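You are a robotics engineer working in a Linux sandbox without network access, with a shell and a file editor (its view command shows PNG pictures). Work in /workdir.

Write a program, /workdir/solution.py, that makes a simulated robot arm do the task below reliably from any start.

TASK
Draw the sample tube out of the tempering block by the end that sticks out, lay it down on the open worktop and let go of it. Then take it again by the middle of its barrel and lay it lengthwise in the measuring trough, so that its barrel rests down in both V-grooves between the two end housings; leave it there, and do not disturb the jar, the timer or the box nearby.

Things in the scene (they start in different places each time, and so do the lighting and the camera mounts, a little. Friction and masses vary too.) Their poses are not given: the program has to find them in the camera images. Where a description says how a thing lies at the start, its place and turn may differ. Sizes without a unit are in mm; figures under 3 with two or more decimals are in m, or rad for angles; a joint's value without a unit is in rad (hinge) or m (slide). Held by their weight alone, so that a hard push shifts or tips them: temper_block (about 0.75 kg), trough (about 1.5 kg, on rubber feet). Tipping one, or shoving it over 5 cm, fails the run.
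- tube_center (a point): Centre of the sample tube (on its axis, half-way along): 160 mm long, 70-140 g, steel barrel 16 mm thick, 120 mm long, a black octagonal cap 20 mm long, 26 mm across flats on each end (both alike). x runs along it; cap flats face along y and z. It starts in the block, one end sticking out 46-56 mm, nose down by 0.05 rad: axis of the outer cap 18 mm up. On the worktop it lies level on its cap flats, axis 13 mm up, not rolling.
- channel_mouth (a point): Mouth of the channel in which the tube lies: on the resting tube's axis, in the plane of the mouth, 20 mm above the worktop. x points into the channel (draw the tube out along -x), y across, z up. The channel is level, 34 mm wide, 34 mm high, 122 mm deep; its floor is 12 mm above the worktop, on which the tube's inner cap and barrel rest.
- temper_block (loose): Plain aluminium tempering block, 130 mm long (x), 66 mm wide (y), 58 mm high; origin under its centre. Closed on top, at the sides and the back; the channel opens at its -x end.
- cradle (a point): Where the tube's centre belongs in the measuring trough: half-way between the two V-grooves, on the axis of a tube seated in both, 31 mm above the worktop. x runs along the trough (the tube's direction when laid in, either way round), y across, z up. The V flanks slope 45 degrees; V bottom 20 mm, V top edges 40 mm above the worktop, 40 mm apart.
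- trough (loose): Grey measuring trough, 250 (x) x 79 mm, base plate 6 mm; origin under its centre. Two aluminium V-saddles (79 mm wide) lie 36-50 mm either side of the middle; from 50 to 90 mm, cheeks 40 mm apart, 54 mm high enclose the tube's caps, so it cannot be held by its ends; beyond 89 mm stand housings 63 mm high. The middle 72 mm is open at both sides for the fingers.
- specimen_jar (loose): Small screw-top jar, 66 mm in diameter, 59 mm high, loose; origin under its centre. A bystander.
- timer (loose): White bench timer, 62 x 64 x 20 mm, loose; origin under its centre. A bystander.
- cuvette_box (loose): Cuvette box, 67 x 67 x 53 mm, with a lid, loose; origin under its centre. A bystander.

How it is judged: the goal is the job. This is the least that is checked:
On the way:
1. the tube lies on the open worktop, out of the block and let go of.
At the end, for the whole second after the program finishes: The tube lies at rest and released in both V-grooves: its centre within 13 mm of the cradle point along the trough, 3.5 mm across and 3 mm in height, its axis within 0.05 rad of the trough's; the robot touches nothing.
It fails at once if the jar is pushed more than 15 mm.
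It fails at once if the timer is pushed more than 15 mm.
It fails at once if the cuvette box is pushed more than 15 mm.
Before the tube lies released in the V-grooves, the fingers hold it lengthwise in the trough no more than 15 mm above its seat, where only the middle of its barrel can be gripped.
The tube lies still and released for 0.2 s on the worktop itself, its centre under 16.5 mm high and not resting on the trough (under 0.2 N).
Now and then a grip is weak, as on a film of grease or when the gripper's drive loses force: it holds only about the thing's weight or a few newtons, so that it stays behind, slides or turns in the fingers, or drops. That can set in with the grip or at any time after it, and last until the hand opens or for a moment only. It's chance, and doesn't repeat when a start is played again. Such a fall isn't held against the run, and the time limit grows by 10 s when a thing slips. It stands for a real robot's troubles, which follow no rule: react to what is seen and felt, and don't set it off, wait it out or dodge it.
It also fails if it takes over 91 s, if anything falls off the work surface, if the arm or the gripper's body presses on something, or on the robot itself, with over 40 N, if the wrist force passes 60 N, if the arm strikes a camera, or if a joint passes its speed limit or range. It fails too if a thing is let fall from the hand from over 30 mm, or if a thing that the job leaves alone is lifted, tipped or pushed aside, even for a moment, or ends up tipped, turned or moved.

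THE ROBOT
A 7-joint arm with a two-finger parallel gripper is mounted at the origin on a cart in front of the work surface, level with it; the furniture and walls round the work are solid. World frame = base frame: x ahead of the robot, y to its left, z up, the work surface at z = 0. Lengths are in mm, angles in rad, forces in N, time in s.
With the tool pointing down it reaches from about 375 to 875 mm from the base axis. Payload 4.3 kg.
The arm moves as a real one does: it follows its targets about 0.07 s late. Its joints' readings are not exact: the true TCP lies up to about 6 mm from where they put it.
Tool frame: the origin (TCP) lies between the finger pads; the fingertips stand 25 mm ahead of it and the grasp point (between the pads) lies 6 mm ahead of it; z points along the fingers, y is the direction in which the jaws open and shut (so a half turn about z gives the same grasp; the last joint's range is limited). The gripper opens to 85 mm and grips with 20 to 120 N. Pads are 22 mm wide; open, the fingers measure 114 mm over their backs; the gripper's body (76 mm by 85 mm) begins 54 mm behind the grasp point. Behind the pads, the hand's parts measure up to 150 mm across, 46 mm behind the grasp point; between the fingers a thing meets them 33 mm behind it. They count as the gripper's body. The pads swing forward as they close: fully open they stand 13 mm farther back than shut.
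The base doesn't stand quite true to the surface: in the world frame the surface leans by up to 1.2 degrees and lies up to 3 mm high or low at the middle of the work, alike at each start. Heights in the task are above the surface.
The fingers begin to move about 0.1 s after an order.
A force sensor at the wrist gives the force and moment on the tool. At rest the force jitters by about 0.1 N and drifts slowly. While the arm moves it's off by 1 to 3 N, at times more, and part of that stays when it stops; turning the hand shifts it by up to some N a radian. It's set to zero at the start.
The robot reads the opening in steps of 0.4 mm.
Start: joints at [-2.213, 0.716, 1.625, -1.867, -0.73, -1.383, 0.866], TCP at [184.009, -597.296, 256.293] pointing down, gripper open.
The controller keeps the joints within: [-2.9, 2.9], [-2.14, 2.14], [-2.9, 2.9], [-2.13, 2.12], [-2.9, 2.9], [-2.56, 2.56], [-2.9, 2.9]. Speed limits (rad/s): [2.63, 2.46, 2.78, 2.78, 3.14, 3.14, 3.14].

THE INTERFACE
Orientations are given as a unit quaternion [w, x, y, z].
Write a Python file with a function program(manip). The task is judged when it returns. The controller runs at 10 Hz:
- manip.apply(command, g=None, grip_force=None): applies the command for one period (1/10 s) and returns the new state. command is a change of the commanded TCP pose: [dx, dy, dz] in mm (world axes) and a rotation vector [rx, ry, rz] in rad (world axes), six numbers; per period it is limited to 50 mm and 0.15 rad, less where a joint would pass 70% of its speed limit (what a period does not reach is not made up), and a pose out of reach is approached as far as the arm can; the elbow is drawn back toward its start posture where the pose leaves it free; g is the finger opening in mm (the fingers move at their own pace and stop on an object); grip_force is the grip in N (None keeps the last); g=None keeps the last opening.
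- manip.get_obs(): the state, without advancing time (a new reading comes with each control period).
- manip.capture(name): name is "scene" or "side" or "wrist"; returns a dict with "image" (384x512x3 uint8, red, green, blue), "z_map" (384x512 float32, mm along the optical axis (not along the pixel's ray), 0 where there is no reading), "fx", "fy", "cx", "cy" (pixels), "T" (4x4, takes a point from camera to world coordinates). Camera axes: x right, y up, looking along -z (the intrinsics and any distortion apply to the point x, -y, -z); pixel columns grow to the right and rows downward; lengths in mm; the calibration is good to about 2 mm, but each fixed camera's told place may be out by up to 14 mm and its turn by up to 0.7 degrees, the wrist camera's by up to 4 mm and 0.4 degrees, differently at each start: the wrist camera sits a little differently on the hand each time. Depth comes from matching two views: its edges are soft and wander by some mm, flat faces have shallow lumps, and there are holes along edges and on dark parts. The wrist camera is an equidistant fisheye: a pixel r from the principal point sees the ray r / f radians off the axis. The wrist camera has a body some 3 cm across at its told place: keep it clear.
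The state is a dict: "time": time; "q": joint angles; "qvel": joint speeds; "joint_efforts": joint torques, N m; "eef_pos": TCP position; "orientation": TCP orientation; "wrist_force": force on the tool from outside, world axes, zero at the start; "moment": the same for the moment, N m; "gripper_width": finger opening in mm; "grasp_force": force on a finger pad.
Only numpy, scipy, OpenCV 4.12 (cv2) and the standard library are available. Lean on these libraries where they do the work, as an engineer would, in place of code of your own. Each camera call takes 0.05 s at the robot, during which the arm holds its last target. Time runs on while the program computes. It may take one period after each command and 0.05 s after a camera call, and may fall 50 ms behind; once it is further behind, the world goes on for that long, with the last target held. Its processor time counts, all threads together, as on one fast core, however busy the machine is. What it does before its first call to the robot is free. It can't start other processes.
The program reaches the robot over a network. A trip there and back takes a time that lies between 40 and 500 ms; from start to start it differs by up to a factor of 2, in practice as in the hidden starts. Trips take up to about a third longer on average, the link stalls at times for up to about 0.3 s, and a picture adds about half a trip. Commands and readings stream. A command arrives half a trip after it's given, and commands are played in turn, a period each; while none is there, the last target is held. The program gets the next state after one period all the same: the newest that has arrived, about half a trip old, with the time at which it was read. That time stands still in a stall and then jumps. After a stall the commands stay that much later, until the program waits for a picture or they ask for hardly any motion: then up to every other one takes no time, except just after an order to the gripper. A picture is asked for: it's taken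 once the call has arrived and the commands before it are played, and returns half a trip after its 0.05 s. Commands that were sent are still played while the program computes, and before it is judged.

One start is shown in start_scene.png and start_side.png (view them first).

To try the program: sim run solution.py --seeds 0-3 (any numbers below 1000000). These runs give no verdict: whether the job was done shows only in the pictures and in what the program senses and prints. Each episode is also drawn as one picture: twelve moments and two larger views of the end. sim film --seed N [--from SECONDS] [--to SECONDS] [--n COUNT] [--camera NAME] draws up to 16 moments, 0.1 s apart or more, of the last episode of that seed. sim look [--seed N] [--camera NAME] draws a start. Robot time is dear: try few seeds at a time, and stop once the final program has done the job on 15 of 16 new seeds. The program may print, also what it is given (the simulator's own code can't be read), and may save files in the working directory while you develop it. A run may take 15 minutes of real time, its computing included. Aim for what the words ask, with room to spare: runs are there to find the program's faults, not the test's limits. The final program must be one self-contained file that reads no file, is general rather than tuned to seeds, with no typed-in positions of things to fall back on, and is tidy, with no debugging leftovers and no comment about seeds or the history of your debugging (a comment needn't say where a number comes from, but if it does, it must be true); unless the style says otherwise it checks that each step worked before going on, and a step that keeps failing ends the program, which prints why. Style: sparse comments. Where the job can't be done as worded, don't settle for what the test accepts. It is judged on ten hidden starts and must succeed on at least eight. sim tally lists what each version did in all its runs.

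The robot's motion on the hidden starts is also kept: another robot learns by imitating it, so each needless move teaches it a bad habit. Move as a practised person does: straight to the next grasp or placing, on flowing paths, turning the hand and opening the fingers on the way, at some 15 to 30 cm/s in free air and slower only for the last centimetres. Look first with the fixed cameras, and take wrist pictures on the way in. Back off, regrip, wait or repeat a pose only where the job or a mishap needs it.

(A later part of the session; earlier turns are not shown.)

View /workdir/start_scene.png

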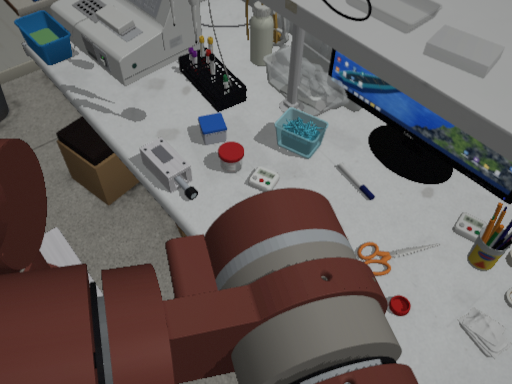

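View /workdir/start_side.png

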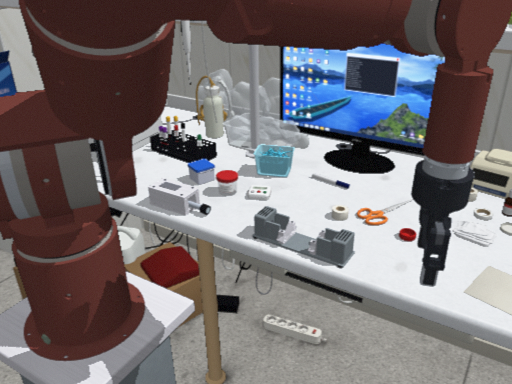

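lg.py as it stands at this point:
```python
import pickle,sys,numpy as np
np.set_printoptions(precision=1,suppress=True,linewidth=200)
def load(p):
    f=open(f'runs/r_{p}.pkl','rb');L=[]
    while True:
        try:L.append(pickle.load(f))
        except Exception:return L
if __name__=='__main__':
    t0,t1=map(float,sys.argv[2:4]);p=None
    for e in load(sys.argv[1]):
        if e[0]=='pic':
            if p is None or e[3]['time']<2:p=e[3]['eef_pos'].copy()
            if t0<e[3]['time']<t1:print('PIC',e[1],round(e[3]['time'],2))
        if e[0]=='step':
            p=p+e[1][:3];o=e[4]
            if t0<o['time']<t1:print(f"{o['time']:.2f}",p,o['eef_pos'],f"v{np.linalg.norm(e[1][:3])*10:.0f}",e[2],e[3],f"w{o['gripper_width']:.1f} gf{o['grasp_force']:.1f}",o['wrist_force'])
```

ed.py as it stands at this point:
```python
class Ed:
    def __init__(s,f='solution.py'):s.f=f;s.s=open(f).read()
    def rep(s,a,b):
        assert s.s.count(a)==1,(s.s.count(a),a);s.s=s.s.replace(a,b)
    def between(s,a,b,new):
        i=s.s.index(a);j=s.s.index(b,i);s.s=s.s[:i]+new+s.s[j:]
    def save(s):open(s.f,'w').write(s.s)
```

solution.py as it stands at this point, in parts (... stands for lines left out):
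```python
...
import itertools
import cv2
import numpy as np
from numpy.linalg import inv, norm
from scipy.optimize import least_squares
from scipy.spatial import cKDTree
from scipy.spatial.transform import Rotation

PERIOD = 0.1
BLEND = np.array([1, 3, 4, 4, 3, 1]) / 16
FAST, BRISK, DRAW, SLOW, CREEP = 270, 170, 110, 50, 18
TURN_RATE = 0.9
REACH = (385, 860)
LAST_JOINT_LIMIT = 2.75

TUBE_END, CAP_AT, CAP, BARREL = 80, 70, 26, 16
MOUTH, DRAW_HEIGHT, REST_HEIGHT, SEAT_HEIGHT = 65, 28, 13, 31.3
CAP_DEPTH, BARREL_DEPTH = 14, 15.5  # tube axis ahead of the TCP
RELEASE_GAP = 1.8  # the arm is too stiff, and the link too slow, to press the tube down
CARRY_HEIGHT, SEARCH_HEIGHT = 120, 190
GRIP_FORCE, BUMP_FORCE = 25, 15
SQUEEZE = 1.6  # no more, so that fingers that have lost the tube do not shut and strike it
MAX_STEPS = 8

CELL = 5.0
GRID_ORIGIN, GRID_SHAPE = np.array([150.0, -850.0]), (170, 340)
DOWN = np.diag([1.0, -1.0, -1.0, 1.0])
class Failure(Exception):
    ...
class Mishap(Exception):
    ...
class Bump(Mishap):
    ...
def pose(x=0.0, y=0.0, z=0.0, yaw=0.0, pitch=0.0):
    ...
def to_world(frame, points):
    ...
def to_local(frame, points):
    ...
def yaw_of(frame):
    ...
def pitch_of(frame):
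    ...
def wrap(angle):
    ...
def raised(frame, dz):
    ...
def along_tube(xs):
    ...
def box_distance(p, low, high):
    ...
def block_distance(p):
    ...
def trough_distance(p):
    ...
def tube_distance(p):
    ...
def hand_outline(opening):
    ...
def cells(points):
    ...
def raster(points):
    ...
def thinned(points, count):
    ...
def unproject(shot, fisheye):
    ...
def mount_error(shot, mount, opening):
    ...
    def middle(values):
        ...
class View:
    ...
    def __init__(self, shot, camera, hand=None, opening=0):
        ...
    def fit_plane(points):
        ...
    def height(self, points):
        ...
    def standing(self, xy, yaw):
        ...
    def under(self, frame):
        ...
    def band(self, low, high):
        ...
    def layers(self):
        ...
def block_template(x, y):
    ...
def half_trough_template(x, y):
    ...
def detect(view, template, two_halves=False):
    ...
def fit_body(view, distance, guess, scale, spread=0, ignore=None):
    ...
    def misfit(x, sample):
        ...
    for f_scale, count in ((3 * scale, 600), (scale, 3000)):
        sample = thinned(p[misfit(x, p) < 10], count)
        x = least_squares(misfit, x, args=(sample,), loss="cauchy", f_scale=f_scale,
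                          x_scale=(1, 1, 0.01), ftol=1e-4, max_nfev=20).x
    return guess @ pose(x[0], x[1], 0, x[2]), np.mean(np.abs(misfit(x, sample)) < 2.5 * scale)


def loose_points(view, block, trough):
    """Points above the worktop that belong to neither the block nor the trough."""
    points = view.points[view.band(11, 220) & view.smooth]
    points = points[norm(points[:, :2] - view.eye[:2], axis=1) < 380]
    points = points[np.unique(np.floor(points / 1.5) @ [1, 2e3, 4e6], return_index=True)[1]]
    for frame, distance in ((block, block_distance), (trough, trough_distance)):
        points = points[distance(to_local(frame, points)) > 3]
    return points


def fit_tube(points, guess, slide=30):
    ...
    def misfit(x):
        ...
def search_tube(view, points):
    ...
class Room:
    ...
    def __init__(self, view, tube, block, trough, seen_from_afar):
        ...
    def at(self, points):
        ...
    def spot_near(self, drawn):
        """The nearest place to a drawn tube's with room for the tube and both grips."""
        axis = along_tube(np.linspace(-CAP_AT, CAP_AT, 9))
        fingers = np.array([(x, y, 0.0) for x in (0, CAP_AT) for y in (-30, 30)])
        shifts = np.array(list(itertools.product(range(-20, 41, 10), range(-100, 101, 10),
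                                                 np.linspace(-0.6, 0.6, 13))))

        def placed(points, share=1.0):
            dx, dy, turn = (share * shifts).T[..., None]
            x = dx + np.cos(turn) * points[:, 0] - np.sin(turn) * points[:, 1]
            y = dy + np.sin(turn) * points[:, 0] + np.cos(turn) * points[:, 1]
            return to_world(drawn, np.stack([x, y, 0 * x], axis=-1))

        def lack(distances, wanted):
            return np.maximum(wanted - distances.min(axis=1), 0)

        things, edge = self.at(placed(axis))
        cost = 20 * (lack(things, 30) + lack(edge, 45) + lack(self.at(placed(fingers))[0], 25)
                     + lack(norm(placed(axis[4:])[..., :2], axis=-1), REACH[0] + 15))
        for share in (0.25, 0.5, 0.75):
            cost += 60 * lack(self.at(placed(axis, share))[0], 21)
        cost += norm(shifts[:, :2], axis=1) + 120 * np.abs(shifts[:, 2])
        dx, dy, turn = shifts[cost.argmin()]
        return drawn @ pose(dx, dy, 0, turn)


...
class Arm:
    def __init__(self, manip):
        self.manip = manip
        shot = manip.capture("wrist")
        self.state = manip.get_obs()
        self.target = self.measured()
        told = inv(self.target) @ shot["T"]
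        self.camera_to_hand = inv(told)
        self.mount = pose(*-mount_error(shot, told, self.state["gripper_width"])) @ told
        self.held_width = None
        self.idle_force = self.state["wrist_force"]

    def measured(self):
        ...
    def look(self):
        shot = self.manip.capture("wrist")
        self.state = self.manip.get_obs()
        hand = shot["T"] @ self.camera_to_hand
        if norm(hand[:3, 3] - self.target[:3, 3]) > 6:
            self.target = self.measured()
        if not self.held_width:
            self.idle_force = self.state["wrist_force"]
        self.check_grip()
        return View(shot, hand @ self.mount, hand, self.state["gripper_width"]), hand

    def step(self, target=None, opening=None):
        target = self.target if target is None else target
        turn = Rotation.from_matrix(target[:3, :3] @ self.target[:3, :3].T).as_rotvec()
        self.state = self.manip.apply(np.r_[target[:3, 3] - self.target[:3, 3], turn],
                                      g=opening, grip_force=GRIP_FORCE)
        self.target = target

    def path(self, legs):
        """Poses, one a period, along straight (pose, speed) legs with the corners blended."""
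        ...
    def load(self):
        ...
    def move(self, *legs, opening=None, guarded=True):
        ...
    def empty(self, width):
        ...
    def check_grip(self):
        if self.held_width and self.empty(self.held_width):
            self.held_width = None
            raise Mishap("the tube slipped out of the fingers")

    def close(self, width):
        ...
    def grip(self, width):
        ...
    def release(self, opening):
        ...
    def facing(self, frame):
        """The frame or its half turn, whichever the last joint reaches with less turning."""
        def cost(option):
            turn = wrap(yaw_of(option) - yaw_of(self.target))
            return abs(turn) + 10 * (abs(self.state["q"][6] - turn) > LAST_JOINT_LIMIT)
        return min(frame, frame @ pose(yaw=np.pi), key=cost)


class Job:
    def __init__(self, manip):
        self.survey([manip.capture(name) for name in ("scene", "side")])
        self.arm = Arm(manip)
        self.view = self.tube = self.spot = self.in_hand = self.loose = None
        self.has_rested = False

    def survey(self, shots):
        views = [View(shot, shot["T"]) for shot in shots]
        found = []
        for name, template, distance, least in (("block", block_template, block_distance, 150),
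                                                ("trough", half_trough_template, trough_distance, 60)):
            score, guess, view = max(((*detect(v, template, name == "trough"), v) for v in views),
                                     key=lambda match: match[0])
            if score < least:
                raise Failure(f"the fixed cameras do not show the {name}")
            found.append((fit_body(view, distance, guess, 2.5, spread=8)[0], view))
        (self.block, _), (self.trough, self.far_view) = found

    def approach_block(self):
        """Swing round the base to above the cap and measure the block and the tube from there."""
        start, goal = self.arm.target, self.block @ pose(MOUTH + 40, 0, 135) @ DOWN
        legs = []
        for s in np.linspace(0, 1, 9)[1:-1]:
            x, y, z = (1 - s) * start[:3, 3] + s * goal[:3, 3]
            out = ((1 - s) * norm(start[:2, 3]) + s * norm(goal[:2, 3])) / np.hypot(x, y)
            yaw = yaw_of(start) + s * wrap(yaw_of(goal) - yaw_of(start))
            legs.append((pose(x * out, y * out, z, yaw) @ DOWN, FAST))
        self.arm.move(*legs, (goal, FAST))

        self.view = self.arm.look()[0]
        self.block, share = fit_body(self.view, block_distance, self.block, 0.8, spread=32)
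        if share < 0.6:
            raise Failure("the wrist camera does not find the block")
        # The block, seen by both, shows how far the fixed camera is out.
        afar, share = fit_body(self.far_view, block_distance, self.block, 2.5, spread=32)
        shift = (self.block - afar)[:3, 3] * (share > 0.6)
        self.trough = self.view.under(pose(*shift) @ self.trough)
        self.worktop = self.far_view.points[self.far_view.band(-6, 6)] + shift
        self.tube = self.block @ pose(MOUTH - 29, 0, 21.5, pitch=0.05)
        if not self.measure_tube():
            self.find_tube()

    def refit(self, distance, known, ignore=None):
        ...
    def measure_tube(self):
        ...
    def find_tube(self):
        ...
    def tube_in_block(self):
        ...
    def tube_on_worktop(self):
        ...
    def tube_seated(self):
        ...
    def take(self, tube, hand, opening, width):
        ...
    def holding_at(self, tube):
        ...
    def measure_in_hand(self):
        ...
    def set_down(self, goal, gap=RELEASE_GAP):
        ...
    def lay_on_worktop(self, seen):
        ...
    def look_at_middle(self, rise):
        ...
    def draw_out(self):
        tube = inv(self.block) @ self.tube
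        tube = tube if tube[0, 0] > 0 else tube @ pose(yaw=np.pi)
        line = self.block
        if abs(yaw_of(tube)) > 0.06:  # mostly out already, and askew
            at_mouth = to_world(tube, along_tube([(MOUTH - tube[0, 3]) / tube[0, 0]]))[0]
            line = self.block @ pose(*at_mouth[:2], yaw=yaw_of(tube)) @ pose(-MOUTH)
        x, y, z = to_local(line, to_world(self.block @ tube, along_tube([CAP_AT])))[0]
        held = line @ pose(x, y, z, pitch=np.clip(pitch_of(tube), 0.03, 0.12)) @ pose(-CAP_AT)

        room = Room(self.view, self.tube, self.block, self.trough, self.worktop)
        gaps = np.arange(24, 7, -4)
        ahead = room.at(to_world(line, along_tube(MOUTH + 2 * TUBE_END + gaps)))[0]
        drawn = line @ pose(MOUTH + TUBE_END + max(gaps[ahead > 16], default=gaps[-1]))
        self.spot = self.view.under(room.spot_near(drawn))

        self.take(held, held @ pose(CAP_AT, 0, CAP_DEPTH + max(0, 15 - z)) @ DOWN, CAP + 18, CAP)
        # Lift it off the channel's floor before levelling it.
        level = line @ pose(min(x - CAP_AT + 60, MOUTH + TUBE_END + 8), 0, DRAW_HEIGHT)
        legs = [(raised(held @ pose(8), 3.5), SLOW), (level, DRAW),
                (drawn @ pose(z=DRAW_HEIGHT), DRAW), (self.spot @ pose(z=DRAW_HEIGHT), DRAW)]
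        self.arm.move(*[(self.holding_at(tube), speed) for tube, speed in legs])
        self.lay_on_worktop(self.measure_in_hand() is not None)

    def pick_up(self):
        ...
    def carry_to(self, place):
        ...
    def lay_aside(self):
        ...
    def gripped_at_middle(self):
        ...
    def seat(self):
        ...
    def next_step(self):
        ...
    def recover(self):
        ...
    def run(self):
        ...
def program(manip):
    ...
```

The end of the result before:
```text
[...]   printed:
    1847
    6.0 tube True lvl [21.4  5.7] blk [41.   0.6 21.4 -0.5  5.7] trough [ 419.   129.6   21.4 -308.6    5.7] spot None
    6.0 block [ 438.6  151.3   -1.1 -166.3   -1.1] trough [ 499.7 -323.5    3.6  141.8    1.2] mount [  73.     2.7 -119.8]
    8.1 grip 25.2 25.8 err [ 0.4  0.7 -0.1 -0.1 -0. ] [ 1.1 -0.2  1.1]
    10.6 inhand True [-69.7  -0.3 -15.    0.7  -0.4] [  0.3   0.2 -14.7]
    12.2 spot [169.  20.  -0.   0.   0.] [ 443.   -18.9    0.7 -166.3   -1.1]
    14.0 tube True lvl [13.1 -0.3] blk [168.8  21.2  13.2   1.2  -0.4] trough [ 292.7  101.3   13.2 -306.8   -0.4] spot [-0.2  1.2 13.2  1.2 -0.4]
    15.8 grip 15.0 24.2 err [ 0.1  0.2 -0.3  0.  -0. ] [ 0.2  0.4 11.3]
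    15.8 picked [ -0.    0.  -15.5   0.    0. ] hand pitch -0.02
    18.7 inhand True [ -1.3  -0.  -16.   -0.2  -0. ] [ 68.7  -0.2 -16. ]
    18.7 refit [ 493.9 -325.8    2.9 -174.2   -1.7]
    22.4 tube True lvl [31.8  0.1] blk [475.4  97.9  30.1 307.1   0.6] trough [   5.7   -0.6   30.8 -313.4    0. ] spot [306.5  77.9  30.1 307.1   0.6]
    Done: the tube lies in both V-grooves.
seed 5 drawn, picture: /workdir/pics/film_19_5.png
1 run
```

```bash
cd /workdir; python lg.py 1816 13.9 16.3; python - <<'E'
from lg import *
np.set_printoptions(precision=2)
for p in (1816,1847,1770):
    Q=np.array([e[4]['q'] for e in load(p) if e[0]=='step']);V=np.array([e[4]['qvel'] for e in load(p) if e[0]=='step']);print(Q.min(0),Q.max(0),abs(V).max(0))
print(np.array([np.r_[e[4]['time'],e[4]['q']] for e in load(1816) if e[0]=='step'])[40:150:6])
E
(cat solution.py devtail.py inject.py askew.py; echo "PLAN=[];ASK=[(4,6,69,0.4)]") > dev.py; sim run dev.py --seeds 6
```

View /workdir/pics/film_18_4.png

```text
PIC wrist 13.96
14.06 [486.5 -38.2  71.1] [489.2 -36.7  72.7] v10 38 25 w44.0 gf0.0 [0.1 0.7 0. ]
14.16 [486.7 -38.1  67.7] [487.8 -37.5  72.6] v34 38 25 w44.0 gf0.0 [ 0.6  0.7 -0. ]
14.27 [487.1 -37.9  61.9] [486.7 -38.3  72.5] v58 38 25 w44.0 gf0.0 [ 0.4  1.  -0.1]
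14.36 [487.4 -37.8  54.3] [485.7 -39.3  72.1] v76 38 25 w41.7 gf0.0 [-0.1  0.6  0.3]
14.47 [487.6 -37.8  46.2] [486.2 -40.2  70. ] v81 38 25 w38.0 gf0.0 [ 0.  -0.   0.5]
14.56 [487.6 -37.8  39.7] [487.9 -38.4  66.6] v65 38 25 w38.0 gf0.0 [0.6 0.3 1. ]
14.67 [487.6 -37.9  35.1] [488.9 -37.2  59. ] v46 38 25 w38.0 gf0.0 [0.4 1.2 0.4]
14.73 [487.6 -37.9  32.1] [488.7 -37.6  52.7] v30 38 25 w38.0 gf0.0 [ 0.3  0.7 -0.1]
14.87 [487.6 -37.9  30.6] [487.1 -38.4  40.3] v15 38 25 w38.0 gf0.0 [ 0.8  0.5 -0.3]
14.96 [487.6 -37.9  29.9] [486.3 -38.3  34.7] v6 38 25 w38.0 gf0.0 [ 0.1  0.2 -0.3]
15.05 [487.6 -37.9  29.8] [486.6 -38.1  31.9] v2 38 25 w38.0 gf0.0 [ 0.2 -0.1 -0.2]
15.14 [487.6 -37.9  30. ] [487.4 -38.1  31. ] v2 14.4 25 w38.0 gf0.0 [ 0.6  0.4 -0.1]
15.25 [487.6 -37.9  30.2] [487.8 -38.1  30.4] v2 14.4 25 w38.0 gf0.0 [ 0.3  0.5 -0.1]
15.36 [487.6 -37.9  30.4] [487.7 -38.1  29.8] v2 14.4 25 w38.0 gf0.0 [ 0.2  0.4 -0. ]
15.45 [487.6 -37.9  30.6] [487.4 -38.1  29.4] v2 14.4 25 w37.6 gf0.0 [0.2 0.8 0.7]
15.56 [487.6 -37.9  30.6] [486.9 -38.1  29. ] v0 14.4 25 w22.2 gf0.0 [ 0.3  0.2 -0.1]
15.66 [487.6 -37.9  30.6] [486.9 -38.1  29.3] v0 14.4 25 w15.0 gf23.9 [ 0.2  0.2 -1. ]
15.76 [487.6 -37.9  31.6] [487.3 -38.1  30. ] v10 None 25 w15.0 gf24.0 [ 0.5  0.8 -0.7]
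15.86 [487.6 -37.9  35.6] [487.7 -38.   30.6] v40 None 25 w15.0 gf24.0 [-0.1  0.3 -0.3]
15.96 [487.6 -37.9  43.6] [487.9 -38.   30.8] v80 None 25 w15.0 gf24.0 [ 0.2  0.6 -0.7]
15.98 [487.6 -37.9  55.5] [487.8 -38.   30.8] v120 None 25 w15.0 gf24.0 [ 0.2  0.5 -0.7]
16.16 [487.6 -37.9  70.5] [489.  -38.1  32.8] v150 None 25 w15.0 gf24.0 [ 0.1  0.5 -1.5]
16.27 [487.6 -39.4  85.6] [488.1 -38.1  39.1] v152 None 25 w15.0 gf24.0 [ 0.1  0.1 -1.9]
[-2.21  0.35 -0.2  -2.13 -0.73 -1.38  0.87] [ 0.15  0.75  1.62 -1.87  0.25 -0.35  2.32] [1.3  0.71 1.6  0.32 0.63 0.82 1.05]
[-2.21  0.35 -0.14 -2.13 -0.73 -1.38  0.87] [ 0.2   0.72  1.63 -1.76  0.18 -0.35  1.95] [1.34 0.78 1.62 0.35 0.75 0.87 0.65]
[-2.21  0.35  0.04 -2.12 -0.74 -1.38  0.87] [ 0.08  0.74  1.62 -1.77 -0.04 -0.38  2.03] [1.08 0.5  1.05 0.28 0.44 0.61 0.59]
[[ 6.62  0.05  0.53  0.07 -2.12  0.   -0.49  1.85]
 [ 7.21  0.07  0.66  0.04 -2.12  0.05 -0.36  1.8 ]
 [ 7.81  0.08  0.66  0.04 -2.12  0.05 -0.35  1.8 ]
 [ 8.41  0.08  0.66  0.04 -2.12  0.05 -0.35  1.79]
 [ 9.02  0.03  0.66 -0.02 -2.12  0.03 -0.37  1.72]
 [ 9.61 -0.1   0.66 -0.03 -2.12  0.03 -0.37  1.6 ]
 [10.21 -0.02  0.69 -0.12 -2.05  0.17 -0.41  1.88]
 [11.29  0.04  0.71 -0.17 -2.02  0.24 -0.43  2.03]
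 [11.92  0.04  0.73 -0.16 -2.03  0.25 -0.39  2.02]
 [12.51  0.04  0.73 -0.16 -2.03  0.25 -0.39  2.02]
 [13.12  0.07  0.68 -0.19 -2.02  0.24 -0.46  2.05]
 [14.16  0.14  0.69 -0.16 -1.93  0.17 -0.54  2.21]
 [14.73  0.11  0.71 -0.11 -1.94  0.12 -0.49  2.25]
 [15.36  0.08  0.75 -0.07 -1.96  0.08 -0.45  2.29]
 [15.96  0.07  0.74 -0.06 -1.97  0.06 -0.44  2.31]
 [16.56  0.07  0.64 -0.05 -1.97  0.04 -0.54  2.32]
 [17.16 -0.22  0.56  0.08 -1.95 -0.09 -0.64  1.91]
 [18.27 -0.63  0.57  0.34 -1.89 -0.29 -0.73  1.45]
 [18.88 -0.67  0.6   0.39 -1.93 -0.37 -0.68  1.53]]
seed 6: ran (31.22 s, 0.66 s of it while the program computed)
  peaks (forces smoothed over 0.04 s; joint_speed as a share of its limit): {'wrist_N': 8.52, 'joint_speed': 0.54}
  printed:
    1891
    5.6 tube True lvl [21.3  4.6] blk [31.2 -0.8 21.3  0.8  4.6] trough [430.7 -64.8  21.3 288.7   4.6] spot None
    5.6 block [ 439.1  127.5   -0.5 -162.5   -0.9] trough [ 462.6 -338.3    3.6  178.     0.8] mount [  75.8    2.4 -115.1]
    7.7 grip 25.2 25.8 err [-0.1  1.4 -0.   0.   0. ] [ 0.3 -0.6  1.9]
    10.2 inhand True [-68.5  -1.4 -15.3   2.4  -0.5] [  1.4   0.3 -14.9]
    11.7 spot [169.  10.   0.   0.  -0.] [ 440.   -41.8    1.  -162.5   -0.9]
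    13.4 tube True lvl [13.1 -0.1] blk [169.4  10.6  13.3   2.   -0.2] trough [294.3 -39.9  13.3 289.8  -0.2] spot [ 0.4  0.6 13.3  2.  -0.2]
    15.3 grip 15.0 24.2 err [ 0.1  0.4 -0.4  0.  -0. ] [-0.4  0.3  9.1]
    15.3 picked [  0.    0.  -15.5   0.    0. ] hand pitch -0.01
    18.0 inhand True [ -1.2   0.  -16.    0.2  -0. ] [ 68.8   0.1 -16. ]
    18.1 refit [ 461.3 -341.1    3.6 -136.    -1.1]
    21.9 tube True lvl [28.9 18.9] blk [466.3  81.   28.1  79.5  19.1] trough [ 8.4 32.3 28.2 53.1 19.1] spot [297.3  71.   28.1  79.5  19.1]
    24.1 grip 15.0 22.7 err [ 0.5  0.2  0.2  0.  -0.1] [ 0.2 -1.1  1.3]
    24.1 picked [  0.    0.  -15.5  -0.   -0. ] hand pitch 0.19
    26.2 inhand True [ -2.4  -0.1 -18.2   0.6   0.8] [ 67.6   0.4 -18.7]
    26.3 refit [ 461.2 -340.1    2.5 -136.    -0.9]
    29.8 tube True lvl [31.8  0. ] blk [467.4  48.   30.8  26.4  -0.1] trough [ 1.7 -0.1 31.9 -0.1  0. ] spot [298.4  37.9  30.8  26.4  -0.1]
    Done: the tube lies in both V-grooves.
seed 6 drawn, picture: /workdir/pics/film_20_6.png
1 run
```

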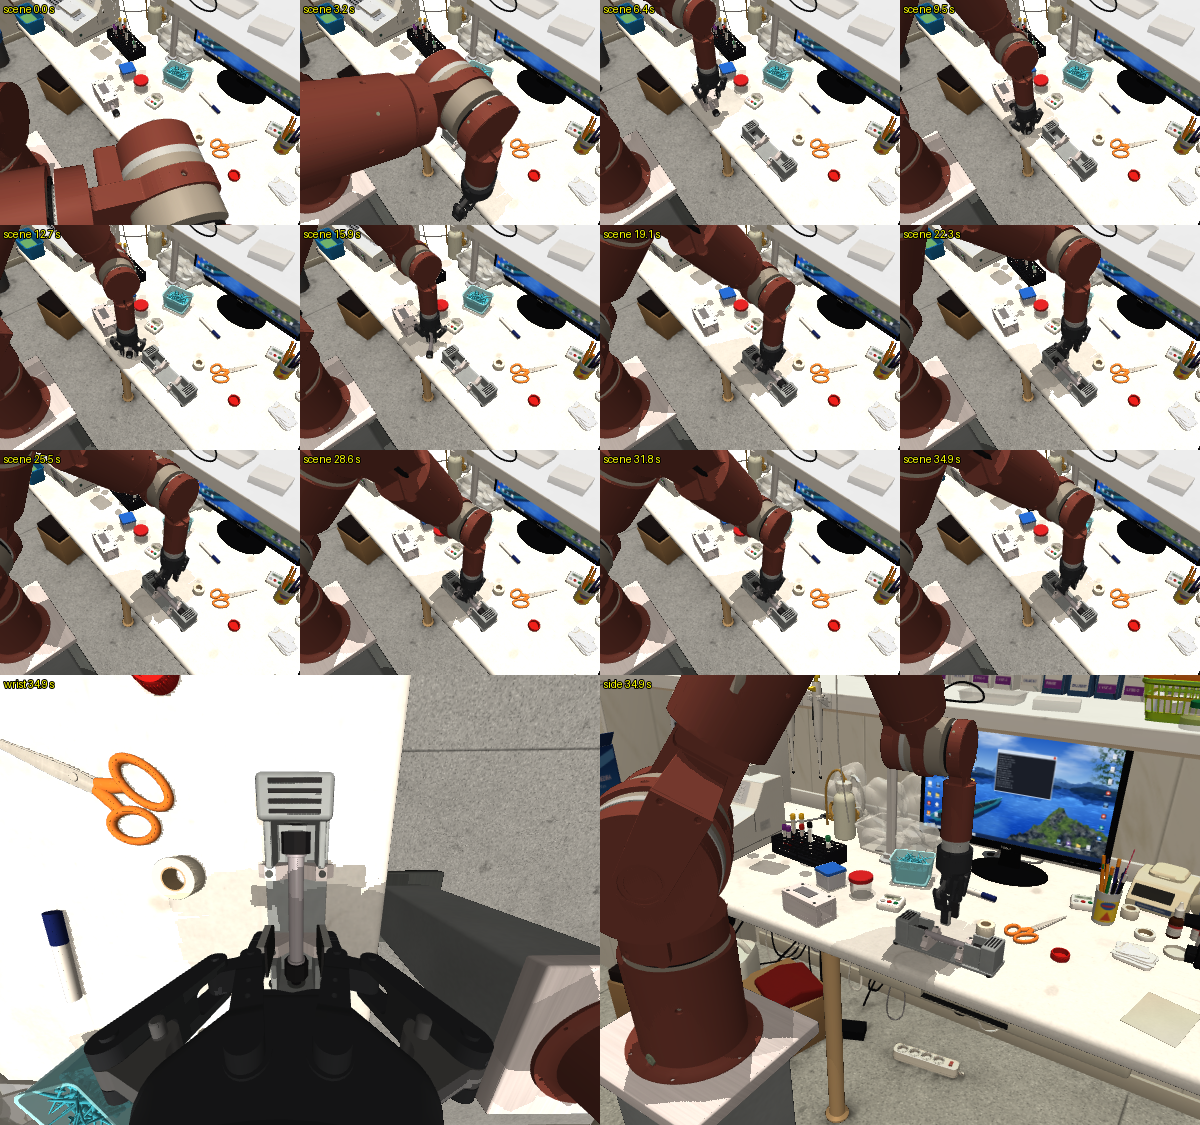

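```bash
cd /workdir; cat > st.py <<'E'
from lg import *
import glob,sys
import solution as S
lim=np.array([2.63,2.46,2.78,2.78,3.14,3.14,3.14])
for f in sys.argv[1:] or sorted(glob.glob('runs/r_*')):
    L=load(f.split('_')[-1].split('.')[0]);O=[e[4] for e in L if e[0]=='step']
    V=np.array([abs(o['qvel'])/lim for o in O]);i,j=np.unravel_index(V.argmax(),V.shape)
    late=np.array([o['time']>7 for o in O])
    p=None;E=[]
    for e in L:
        if e[0]=='pic':
            if e[3]['time']<2.5:p=e[3]['eef_pos'].copy()
            else:E.append(np.linalg.norm(e[3]['eef_pos']-p))
        if e[0]=='step':p=p+e[1][:3]
    vs=[S.View(e[2],e[2]['T']) for e in L[:2]]
    print(f,round(V.max(),2),'j',j,round(O[i]['time'],1),O[i]['eef_pos'],'late',V[late].max().round(2),'err',np.array(E),[float(S.detect(v,S.block_template)[0]) for v in vs],[float(S.detect(v,S.half_trough_template,True)[0]) for v in vs])
E
python st.py; python - <<'E'
from lg import *
np.set_printoptions(precision=2)
for e in load(1847):
    if e[0]=='step' and e[4]['time']<6:print(round(e[4]['time'],1),round(np.hypot(*e[4]['eef_pos'][:2])),e[4]['eef_pos'].round(),e[4]['qvel'])
E
```

```text
runs/r_1496.pkl 0.4 j 0 4.0 [ 413.7 -352.6  202.9] late 0.37 err [ 0.7  0.6  4.8 10.9 37.7 43.4 49.8 56.6 62.5] [387.5, 281.0] [47.5, 95.0]
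runs/r_1497.pkl 0.33 j 0 5.0 [527.3   4.4 156. ] late 0.17 err [1.7 0.8 1. ] [369.0, 222.5] [45.5, 135.0]
runs/r_1591.pkl 0.38 j 0 3.5 [ 437.6 -321.9  193.6] late 0.13 err [2.4 0.9] [411.5, 279.5] [50.5, 106.0]
runs/r_1675.pkl 0.33 j 0 5.1 [526.7   6.8 155.6] late 0.2 err [1.8 0.4 0.9 4.8 0.9] [369.0, 222.5] [45.5, 135.0]
runs/r_1676.pkl 0.4 j 0 4.1 [ 413.6 -352.7  202.9] late 0.23 err [1.  0.6 0.6 1.3 1.5] [387.5, 281.0] [47.5, 95.0]
runs/r_1677.pkl 0.38 j 0 3.4 [ 437.7 -322.1  193.7] late 0.23 err [2.2 0.3 1.1 1.4 1.1] [411.5, 279.5] [50.5, 106.0]
runs/r_1770.pkl 0.41 j 0 3.8 [ 421.6 -345.5  192.4] late 0.26 err [0.8 1.1 1.  1.1 0.9 1.3 0.4 2.4 0.9] [362.0, 243.5] [41.0, 126.5]
runs/r_1816.pkl 0.57 j 2 3.5 [ 358.3 -405.8  204.7] late 0.33 err [0.8 1.4 3.5 5.  1.2 1.9 0.2 1.3] [425.0, 283.0] [45.0, 125.0]
runs/r_1847.pkl 0.58 j 2 3.6 [ 354.4 -414.1  206. ] late 0.28 err [1.1 0.4 1.2 2.9 2.7] [386.0, 266.5] [40.0, 102.0]
runs/r_1891.pkl 0.51 j 2 3.4 [ 367.1 -392.6  205.8] late 0.27 err [1.7 0.3 0.9 1.6 2.5 0.6 0.8] [401.0, 267.0] [44.5, 141.0]
2.1 625 [ 184. -597.  256.] [-0.  0.  0. -0. -0.  0.  0.]
2.2 625 [ 184. -597.  256.] [ 0.  0.  0.  0. -0.  0. -0.]
2.3 625 [ 184. -597.  256.] [-0. -0.  0.  0. -0. -0.  0.]
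2.4 625 [ 184. -597.  256.] [-0. -0.  0.  0.  0. -0. -0.]
2.5 625 [ 184. -597.  256.] [ 0.   -0.01 -0.   -0.01 -0.    0.    0.09]
2.6 624 [ 187. -596.  256.] [ 0.06 -0.05 -0.   -0.13  0.02  0.14  0.24]
2.7 619 [ 196. -587.  252.] [ 0.14 -0.1   0.01 -0.26  0.08  0.2   0.4 ]
2.8 610 [ 211. -572.  247.] [ 0.22 -0.14  0.01 -0.33  0.08  0.27  0.57]
2.9 603 [ 222. -561.  243.] [ 0.26 -0.15  0.01 -0.35  0.09  0.3   0.62]
3.0 592 [ 244. -539.  237.] [ 0.32 -0.16 -0.   -0.34  0.08  0.3   0.65]
3.1 584 [ 262. -522.  232.] [ 0.33 -0.15  0.   -0.31  0.08  0.29  0.65]
3.2 575 [ 283. -501.  227.] [ 0.36 -0.15 -0.   -0.28  0.08  0.29  0.63]
3.3 567 [ 301. -481.  222.] [ 0.39 -0.17 -0.06 -0.26  0.1   0.31  0.59]
3.4 559 [ 320. -458.  217.] [ 0.48 -0.25 -0.22 -0.23  0.17  0.39  0.43]
3.5 553 [ 334. -440.  213.] [ 0.66 -0.42 -0.57 -0.17  0.35  0.6   0.19]
3.6 545 [ 354. -414.  206.] [ 1.27 -0.78 -1.62 -0.    0.75  0.87 -0.19]
3.7 539 [ 359. -401.  204.] [ 1.34 -0.67 -1.6   0.    0.56  0.57 -0.09]
3.8 529 [ 373. -375.  202.] [ 1.22 -0.24 -1.03  0.    0.34  0.38  0.09]
3.9 523 [ 390. -349.  198.] [ 1.15 -0.09 -0.9   0.    0.32  0.32  0.18]
4.0 518 [ 400. -329.  193.] [ 1.13 -0.06 -0.89 -0.    0.28  0.27  0.22]
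4.1 512 [ 408. -309.  189.] [ 1.11 -0.05 -0.86 -0.    0.25  0.24  0.27]
4.2 503 [ 421. -274.  183.] [ 1.08 -0.03 -0.77 -0.    0.23  0.21  0.32]
4.3 498 [ 428. -256.  180.] [ 1.05 -0.02 -0.72 -0.    0.22  0.2   0.31]
4.4 491 [ 437. -224.  176.] [ 1.02 -0.   -0.68  0.    0.22  0.19  0.35]
4.5 486 [ 442. -201.  173.] [ 1.06  0.   -0.69 -0.    0.23  0.19  0.37]
4.6 480 [ 447. -177.  171.] [ 1.06  0.02 -0.67 -0.    0.22  0.18  0.38]
4.7 474 [ 450. -146.  167.] [ 1.05  0.05 -0.63  0.    0.24  0.17  0.38]
4.8 469 [ 452. -127.  164.] [ 1.05  0.07 -0.63 -0.    0.25  0.17  0.39]
4.9 462 [452. -98. 160.] [ 1.06  0.08 -0.63 -0.    0.27  0.17  0.39]
5.0 455 [450. -70. 155.] [ 1.06  0.09 -0.62 -0.    0.28  0.16  0.4 ]
5.1 450 [447. -48. 152.] [ 1.04  0.1  -0.58  0.    0.27  0.14  0.39]
5.2 442 [442. -18. 147.] [ 0.99  0.12 -0.51 -0.    0.27  0.12  0.43]
5.3 436 [436.   4. 143.] [ 0.94  0.12 -0.47  0.    0.25  0.1   0.43]
```

```bash
cd /workdir; python - <<'E'
from ed import Ed
e=Ed()
e.rep("RELEASE_GAP = 1.8 ","RELEASE_GAP = 2.0 ")
e.rep("FAST, BRISK, DRAW, SLOW, CREEP = 270,","FAST, BRISK, DRAW, SLOW, CREEP = 260,")
e.rep("LAST_JOINT_LIMIT = 2.75\n","LAST_JOINT_LIMIT = 2.75\nJOINT_SPEEDS = np.array([2.63, 2.46, 2.78, 2.78, 3.14, 3.14, 3.14])\n")
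e.rep("""        if norm(hand[:3, 3] - self.target[:3, 3]) > 6:
            self.target = self.measured()
""","""        if self.strained or norm(hand[:3, 3] - self.target[:3, 3]) > 9:
            # The controller may have cut a command short: take up the pose it really holds.
            for _ in range(5):
                self.step()
            self.target, self.strained = self.measured(), False
""")
e.rep("""        self.target = target

""","""        self.target = target
        self.strained |= (np.abs(self.state["qvel"]) > 0.63 * JOINT_SPEEDS).any()

""")
e.rep("""        self.held_width = None
        self.idle_force""","""        self.held_width, self.strained = None, False
        self.idle_force""")
e.rep("""        fingers = np.array([(x, y, 0.0) for x in (0, CAP_AT) for y in (-30, 30)])
""","""        fingers = np.array([(x, y, 0.0) for x in (0, CAP_AT) for y in (-28, 28)])
        carried = np.vstack([axis, [(CAP_AT, -15, 0), (CAP_AT, 15, 0)]])
""")
e.rep("lack(self.at(placed(fingers))[0], 25)","lack(self.at(placed(fingers))[0], 22)")
e.rep("self.at(placed(axis, share))","self.at(placed(carried, share))")
e.rep("""        ahead = room.at(to_world(line, along_tube(MOUTH + 2 * TUBE_END + gaps)))[0]
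""","""        front = along_tube(MOUTH + 2 * TUBE_END + gaps)[:, None] + [(0, -18, 0), (0, 0, 0), (0, 18, 0)]
        ahead = room.at(to_world(line, front))[0].min(axis=1)
""")
e.rep("gaps[ahead > 16]","gaps[ahead > 12]")
e.between("class Job:","    def approach_block",'''class Job:
    def __init__(self, manip):
        self.manip = manip
        views = self.survey()
        self.block = locate(views, block_template, block_distance, 150)[0]
        if self.block is None:
            raise Failure("the fixed cameras do not show the block")
        self.trough, self.far_view = locate(views, half_trough_template, trough_distance, 70, True)
        self.arm = Arm(manip)
        self.view = self.worktop = self.loose = self.tube = self.spot = self.in_hand = None
        self.has_rested = False

    def survey(self):
        return [View(shot, shot["T"]) for shot in [self.manip.capture(name) for name in ("scene", "side")]]

''')
e.rep("""        # The block, seen by both""","""        if self.trough is None:  # the arm may have hidden it
            self.trough, self.far_view = locate(self.survey(), half_trough_template, trough_distance, 70, True)
        if self.trough is None:
            raise Failure("the fixed cameras do not show the trough")
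        # The block, seen by both""")
e.rep("def loose_points(",'''def locate(views, template, distance, least_score, two_halves=False):
    """A thing's pose in the fixed view that shows it best, and that view; None if none does."""
    score, guess, view = max(((*detect(v, template, two_halves), v) for v in views), key=lambda m: m[0])
    if score < least_score:
        return None, None
    return fit_body(view, distance, guess, 2.5, spread=8)[0], view


def locate_block(views):
    return locate(views, block_template, block_distance, 150)


def locate_trough(views):
    return locate(views, half_trough_template, trough_distance, 70, two_halves=True)


def loose_points(''')
e.rep("locate(views, block_template, block_distance, 150)[0]","locate_block(views)[0]")
e.rep("locate(views, half_trough_template, trough_distance, 70, True)","locate_trough(views)")
e.rep("locate(self.survey(), half_trough_template, trough_distance, 70, True)","locate_trough(self.survey())")
e.save()
E
cat > droop.py <<'E'

_ap=Spy.apply;D={'n':0,'k':0}
_wrap(Arm,'grip',lambda a,r:D.update(n=D['n']+1,k=0))
def apply(s,c,g=None,grip_force=None):
    D['k']+=1
    if g is None and D['n']==1 and D['k']==4:g=25.93
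    if g is None and D['n']==1 and D['k']==21:g=24.4
    return _ap(s,c,g,grip_force)
Spy.apply=apply
E
cat solution.py devtail.py droop.py > dev.py; sim run dev.py --seeds 7
```

```text
seed 7: ran (34.52 s, 1.48 s of it while the program computed)
  peaks (forces smoothed over 0.04 s; joint_speed as a share of its limit): {'wrist_N': 10.48, 'joint_speed': 0.37}
  printed:
    1960
    5.9 tube True lvl [21.5  5.6] blk [38.1 -1.4 21.5 -0.3  5.6] trough [ 489.9   89.4   21.5 -312.1    5.6] spot None
    5.9 block [ 480.2  181.3   -1.6 -167.7   -0.7] trough [ 500.1 -353.9    1.4  144.1    0.7] mount [  75.8    4.8 -116.9]
    7.9 grip 25.2 25.7 err [-0.1  0.8 -0.2 -0.   0. ] [ 0.2 -0.2  1.4]
    10.9 inhand True [-68.   -0.5 -21.7   0.8 -10.2] [  1.6   0.  -14.6]
    12.6 spot [193.  60.   0.  40.  -0.] [ 519.5  -17.    -0.7 -127.7   -0.4]
    14.4 tube True lvl [13.1 -0. ] blk [193.   60.9  13.3  40.5  -0.2] trough [ 336.5   23.6   13.3 -271.3   -0.2] spot [ 0.4  0.8 13.3  0.5 -0.2]
    16.2 grip 15.0 24.2 err [ 0.2  0.2 -0.2 -0.  -0. ] [-1.2  1.1 10.8]
    16.9 s: the tube slipped out of the fingers
    18.8 refit [ 479.2  180.3   -2.2 -168.9   -1. ]
    18.8 refit None
    19.1 tube True lvl [13.   0.2] blk [ 192.3   62.9   13.  -271.4    0.2] trough [-335.5  -24.8   12.9 -270.2    0.4] spot [   0.8   -0.8   12.9 -312.6    0.4]
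    21.5 grip 15.0 24.2 err [ 0.1  0.1 -0.3  0.  -0. ] [-1.   0.6 10.5]
    22.2 s: the tube slipped out of the fingers
    24.1 refit [ 479.2  180.5   -2.2 -168.8   -1. ]
    24.1 refit None
    24.5 tube True lvl [13.   0.2] blk [ 192.3   60.8   13.  -270.4    0.2] trough [-335.7  -26.6   12.9 -269.1    0.3] spot [  -0.1   -2.4   12.9 -311.5    0.3]
    26.9 grip 15.0 24.2 err [ 0.2  0.3 -0.2  0.  -0. ] [-0.7  1.2 10.7]
    29.6 inhand True [ -1.1  -0.1 -15.7   0.2   0.1] [ 68.9   0.  -15.8]
    29.7 refit [ 493.9 -354.     2.7 -170.4   -1.3]
    33.1 tube True lvl [31.8 -0.1] blk [530.1  77.2  31.8  -1.4  -0.3] trough [ 1.1  0.1 31.3  0.2  0.1] spot [ 316.  -122.3   32.6  -42.5   -0.5]
    Done: the tube lies in both V-grooves.
seed 7 drawn, picture: /workdir/pics/film_21_7.png
1 run
```

```bash
cd /workdir; python lg.py 1960 15.9 17.1; python lg.py 1960 21.2 22.4;python lg.py 1816 23.8 24.8; cat > room.py <<'E'
from lg import *
from solution import *
import solution
class Replay:
    def __init__(s,L):s.p=[e for e in L if e[0]=='pic'];s.o=None
    def capture(s,n):e=s.p.pop(0);s.o=e[3];return e[2]
    def get_obs(s):return s.o
    def apply(s,*a,**k):return s.o
ims=[]
for p in sys.argv[1:]:
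    j=Job(Replay(load(p)));j.approach_block()
    r=Room(j.view,j.tube,j.block,j.trough,j.worktop);d=j.block@pose(169);sp=r.spot_near(d)
    print(p,(inv(d)@sp)[:2,3],round(yaw_of(inv(d)@sp),2))
    im=np.dstack([r.maps[0]*3,r.maps[1]*3,(r.maps[0]==0)*255]).clip(0,255).astype(np.uint8)
    im=cv2.resize(im,None,fx=4,fy=4,interpolation=0)
    for T,c in((d,(0,255,255)),(sp,(255,255,255))):
        a,b=((to_world(T,along_tube([-80,80]))[:,:2]-GRID_ORIGIN)/CELL*4).astype(int)[:,::-1];cv2.line(im,tuple(map(int,a)),tuple(map(int,b)),c,2)
    ims.append(im[140:460,360:960][::-1,::-1])
ims+=[ims[0]*0]*(-len(ims)%3)
cv2.imwrite('m.png',np.vstack([np.hstack(ims[i:i+3]) for i in range(0,len(ims),3)]))
E
python room.py 1960 1816 1847 1891 1770 1676
```

View /workdir/m.png

```text
15.98 [520.6 -16.9  28.9] [520.9 -17.1  28.7] v2 14.4 25 w30.8 gf0.0 [-0.3 -0.1  0.1]
16.07 [520.6 -16.9  28.9] [520.9 -17.1  28.7] v0 14.4 25 w17.3 gf0.0 [-0.3  0.3  0.3]
16.17 [520.6 -16.9  28.9] [520.9 -17.1  28.7] v0 14.4 25 w15.0 gf24.2 [-1.2  1.1 10.8]
16.28 [520.6 -16.9  30. ] [520.9 -17.1  28.7] v10 None 25 w15.0 gf23.5 [ 0.2  0.4 -0.5]
16.38 [520.6 -16.9  34.1] [520.9 -17.1  28.7] v42 None 25 w15.8 gf6.5 [-0.1  0.5 -0.2]
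16.48 [520.6 -16.9  42.5] [520.9 -17.1  28.7] v84 None 25 w15.8 gf2.1 [-0.1  0.3 -0. ]
16.58 [520.6 -16.9  55. ] [520.9 -17.1  28.8] v125 None 25 w15.8 gf2.1 [-0.7  0.3 -0.2]
16.68 [520.6 -17.2  70.5] [520.  -17.2  31.5] v155 None 25 w15.8 gf2.1 [ 0.6  0.3 -1. ]
16.78 [520.4 -19.7  85.7] [519.1 -16.2  39.6] v154 None 25 w15.8 gf0.0 [ 0.2  0.1 -0.8]
16.88 [520.  -27.2  97.8] [519.5 -15.5  52. ] v142 None 25 w14.3 gf0.0 [ 0.1 -0.5 -0.7]
16.98 [520.  -27.2  97.8] [519.4 -16.2  68.7] v0 40 25 w14.3 gf0.0 [-0.2  0.3 -0.5]
17.07 [520.  -27.2  97.8] [518.  -18.4  85. ] v0 40 25 w14.3 gf0.0 [0.3 0.8 0.1]
21.23 [519.1 -17.8  28.3] [519.2 -17.9  28.2] v2 14.4 25 w38.0 gf0.0 [-0.2 -0.2  0.3]
21.34 [519.1 -17.8  28.5] [519.2 -17.9  28.2] v2 14.4 25 w32.0 gf0.0 [-0.7 -0.4  0.3]
21.41 [519.1 -17.8  28.5] [519.3 -17.9  28.2] v0 14.4 25 w22.2 gf0.0 [-0.5 -0.5  0.2]
21.54 [519.1 -17.8  28.5] [519.3 -17.9  28.2] v0 14.4 25 w15.0 gf24.2 [-1.   0.6 10.5]
21.63 [519.1 -17.8  29.5] [519.3 -17.9  28.2] v10 None 25 w15.0 gf24.2 [-1.3  0.6 10.5]
21.74 [519.1 -17.8  33.7] [519.2 -17.9  28.2] v42 None 25 w15.4 gf8.6 [-0.3 -0.2 -0.3]
21.84 [519.1 -17.8  42. ] [519.2 -17.9  28.2] v83 None 25 w15.8 gf6.1 [-0.4 -0.4  0.4]
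21.94 [519.1 -17.8  54.6] [519.3 -17.9  28.2] v125 None 25 w15.8 gf5.9 [-0.3 -0.  -0.9]
22.02 [519.1 -18.   70. ] [519.  -18.1  29.7] v155 None 25 w15.8 gf5.7 [-0.2  0.1 -0.7]
22.14 [519.  -20.4  85.3] [517.7 -17.2  38.4] v154 None 25 w15.8 gf3.2 [-0.7 -0.3 -0.8]
22.24 [518.6 -27.9  97.4] [518.2 -16.3  51.7] v142 None 25 w14.3 gf0.0 [-0.  -0.  -0.1]
22.33 [518.6 -27.9  97.4] [518.2 -16.8  66.9] v0 40 25 w14.3 gf0.0 [ 0.3 -0.2  0.3]
23.86 [ 492.7 -263.4   50.9] [ 493.1 -263.7   50.7] v0 14.4 25 w24.8 gf0.0 [0.  0.2 0.1]
23.98 [ 492.7 -263.4   50.9] [ 493.  -263.7   50.7] v0 14.4 25 w15.0 gf23.9 [-4.4 -0.5  5. ]
24.07 [ 492.7 -263.4   51.7] [ 492.9 -263.6   50.7] v9 None 25 w15.0 gf23.9 [-3.6 -0.5  4.6]
24.17 [ 492.7 -263.4   55.2] [ 492.9 -263.6   50.7] v35 None 25 w15.0 gf23.8 [-3.7 -0.2  2.1]
24.27 [ 492.7 -263.4   62.1] [ 492.9 -263.6   50.7] v69 None 25 w15.8 gf6.1 [-2.   0.1  0.6]
24.38 [ 492.7 -263.4   72.5] [ 492.9 -263.6   50.7] v104 None 25 w15.8 gf5.9 [-2.1  0.3  0.6]
24.45 [ 492.7 -263.    85.7] [ 492.8 -263.6   50.9] v132 None 25 w15.8 gf5.8 [-0.3  0.1 -1. ]
24.54 [ 492.9 -262.    99.2] [ 491.9 -262.3   53.7] v136 None 25 w15.8 gf5.5 [ 0.6  0.4 -0.8]
24.68 [ 493.1 -260.5  110.3] [ 491.4 -260.6   65.2] v112 None 25 w14.7 gf0.0 [ 0.2  1.1 -0.9]
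24.77 [ 493.1 -260.5  111.6] [ 490.6 -260.6   78.4] v13 44 25 w14.3 gf0.0 [0.6 0.5 0.1]
1960 [40. 90.] 0.3
1816 [-20.  30.] -0.4
1847 [-0. 20.] 0.0
1891 [-0. 10.] -0.0
1770 [-0.  0.] 0.0
1676 [ 0. -0.] -0.0
```

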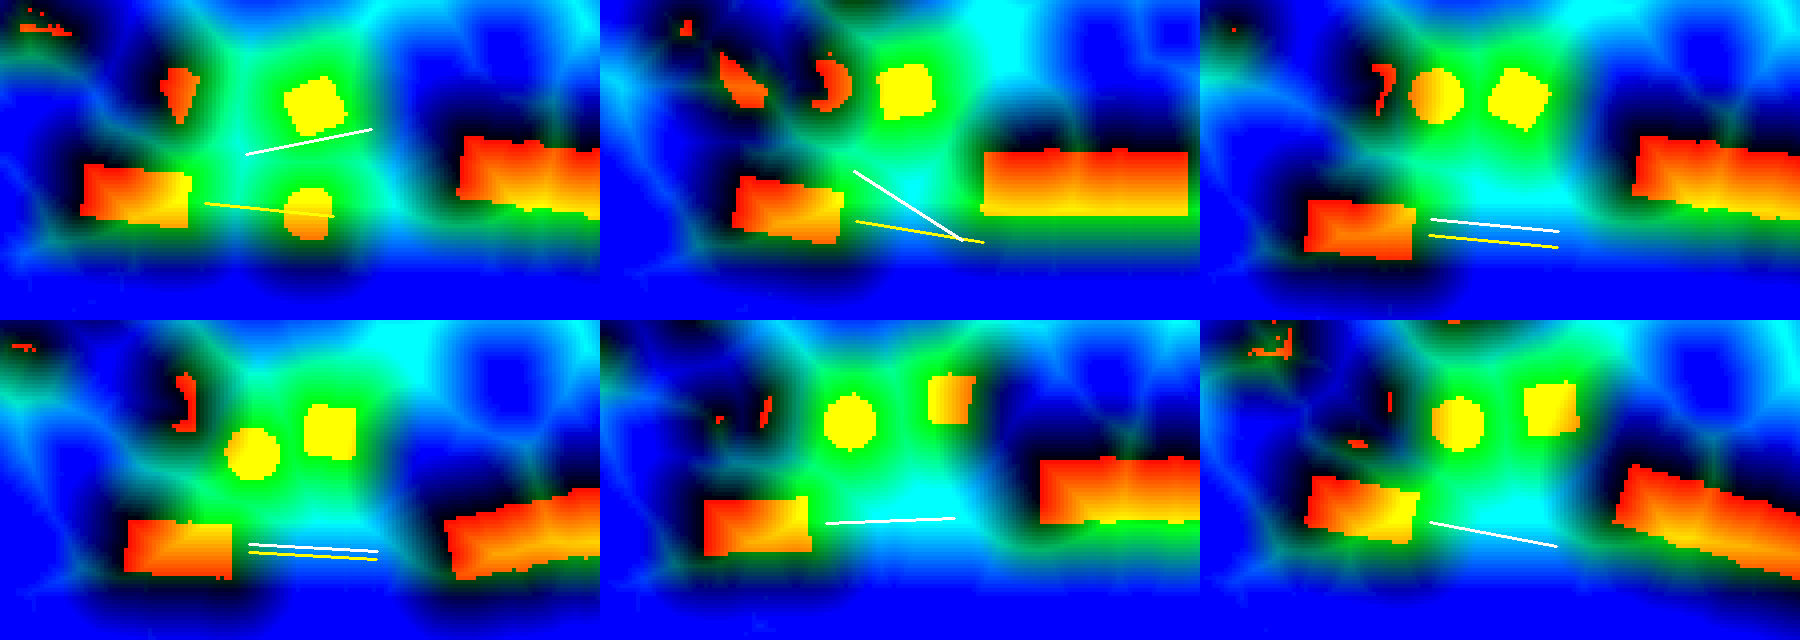

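View /workdir/pics/film_21_7.png

```bash
cd /workdir; python - <<'E'
from lg import *
import cv2
P=[e[2]['image'][...,::-1] for e in load(1960) if e[0]=='pic']
cv2.imwrite('m.png',np.vstack([np.hstack([P[0],P[1],P[3]]),np.hstack(P[4:7])]))
E
```

View /workdir/m.png

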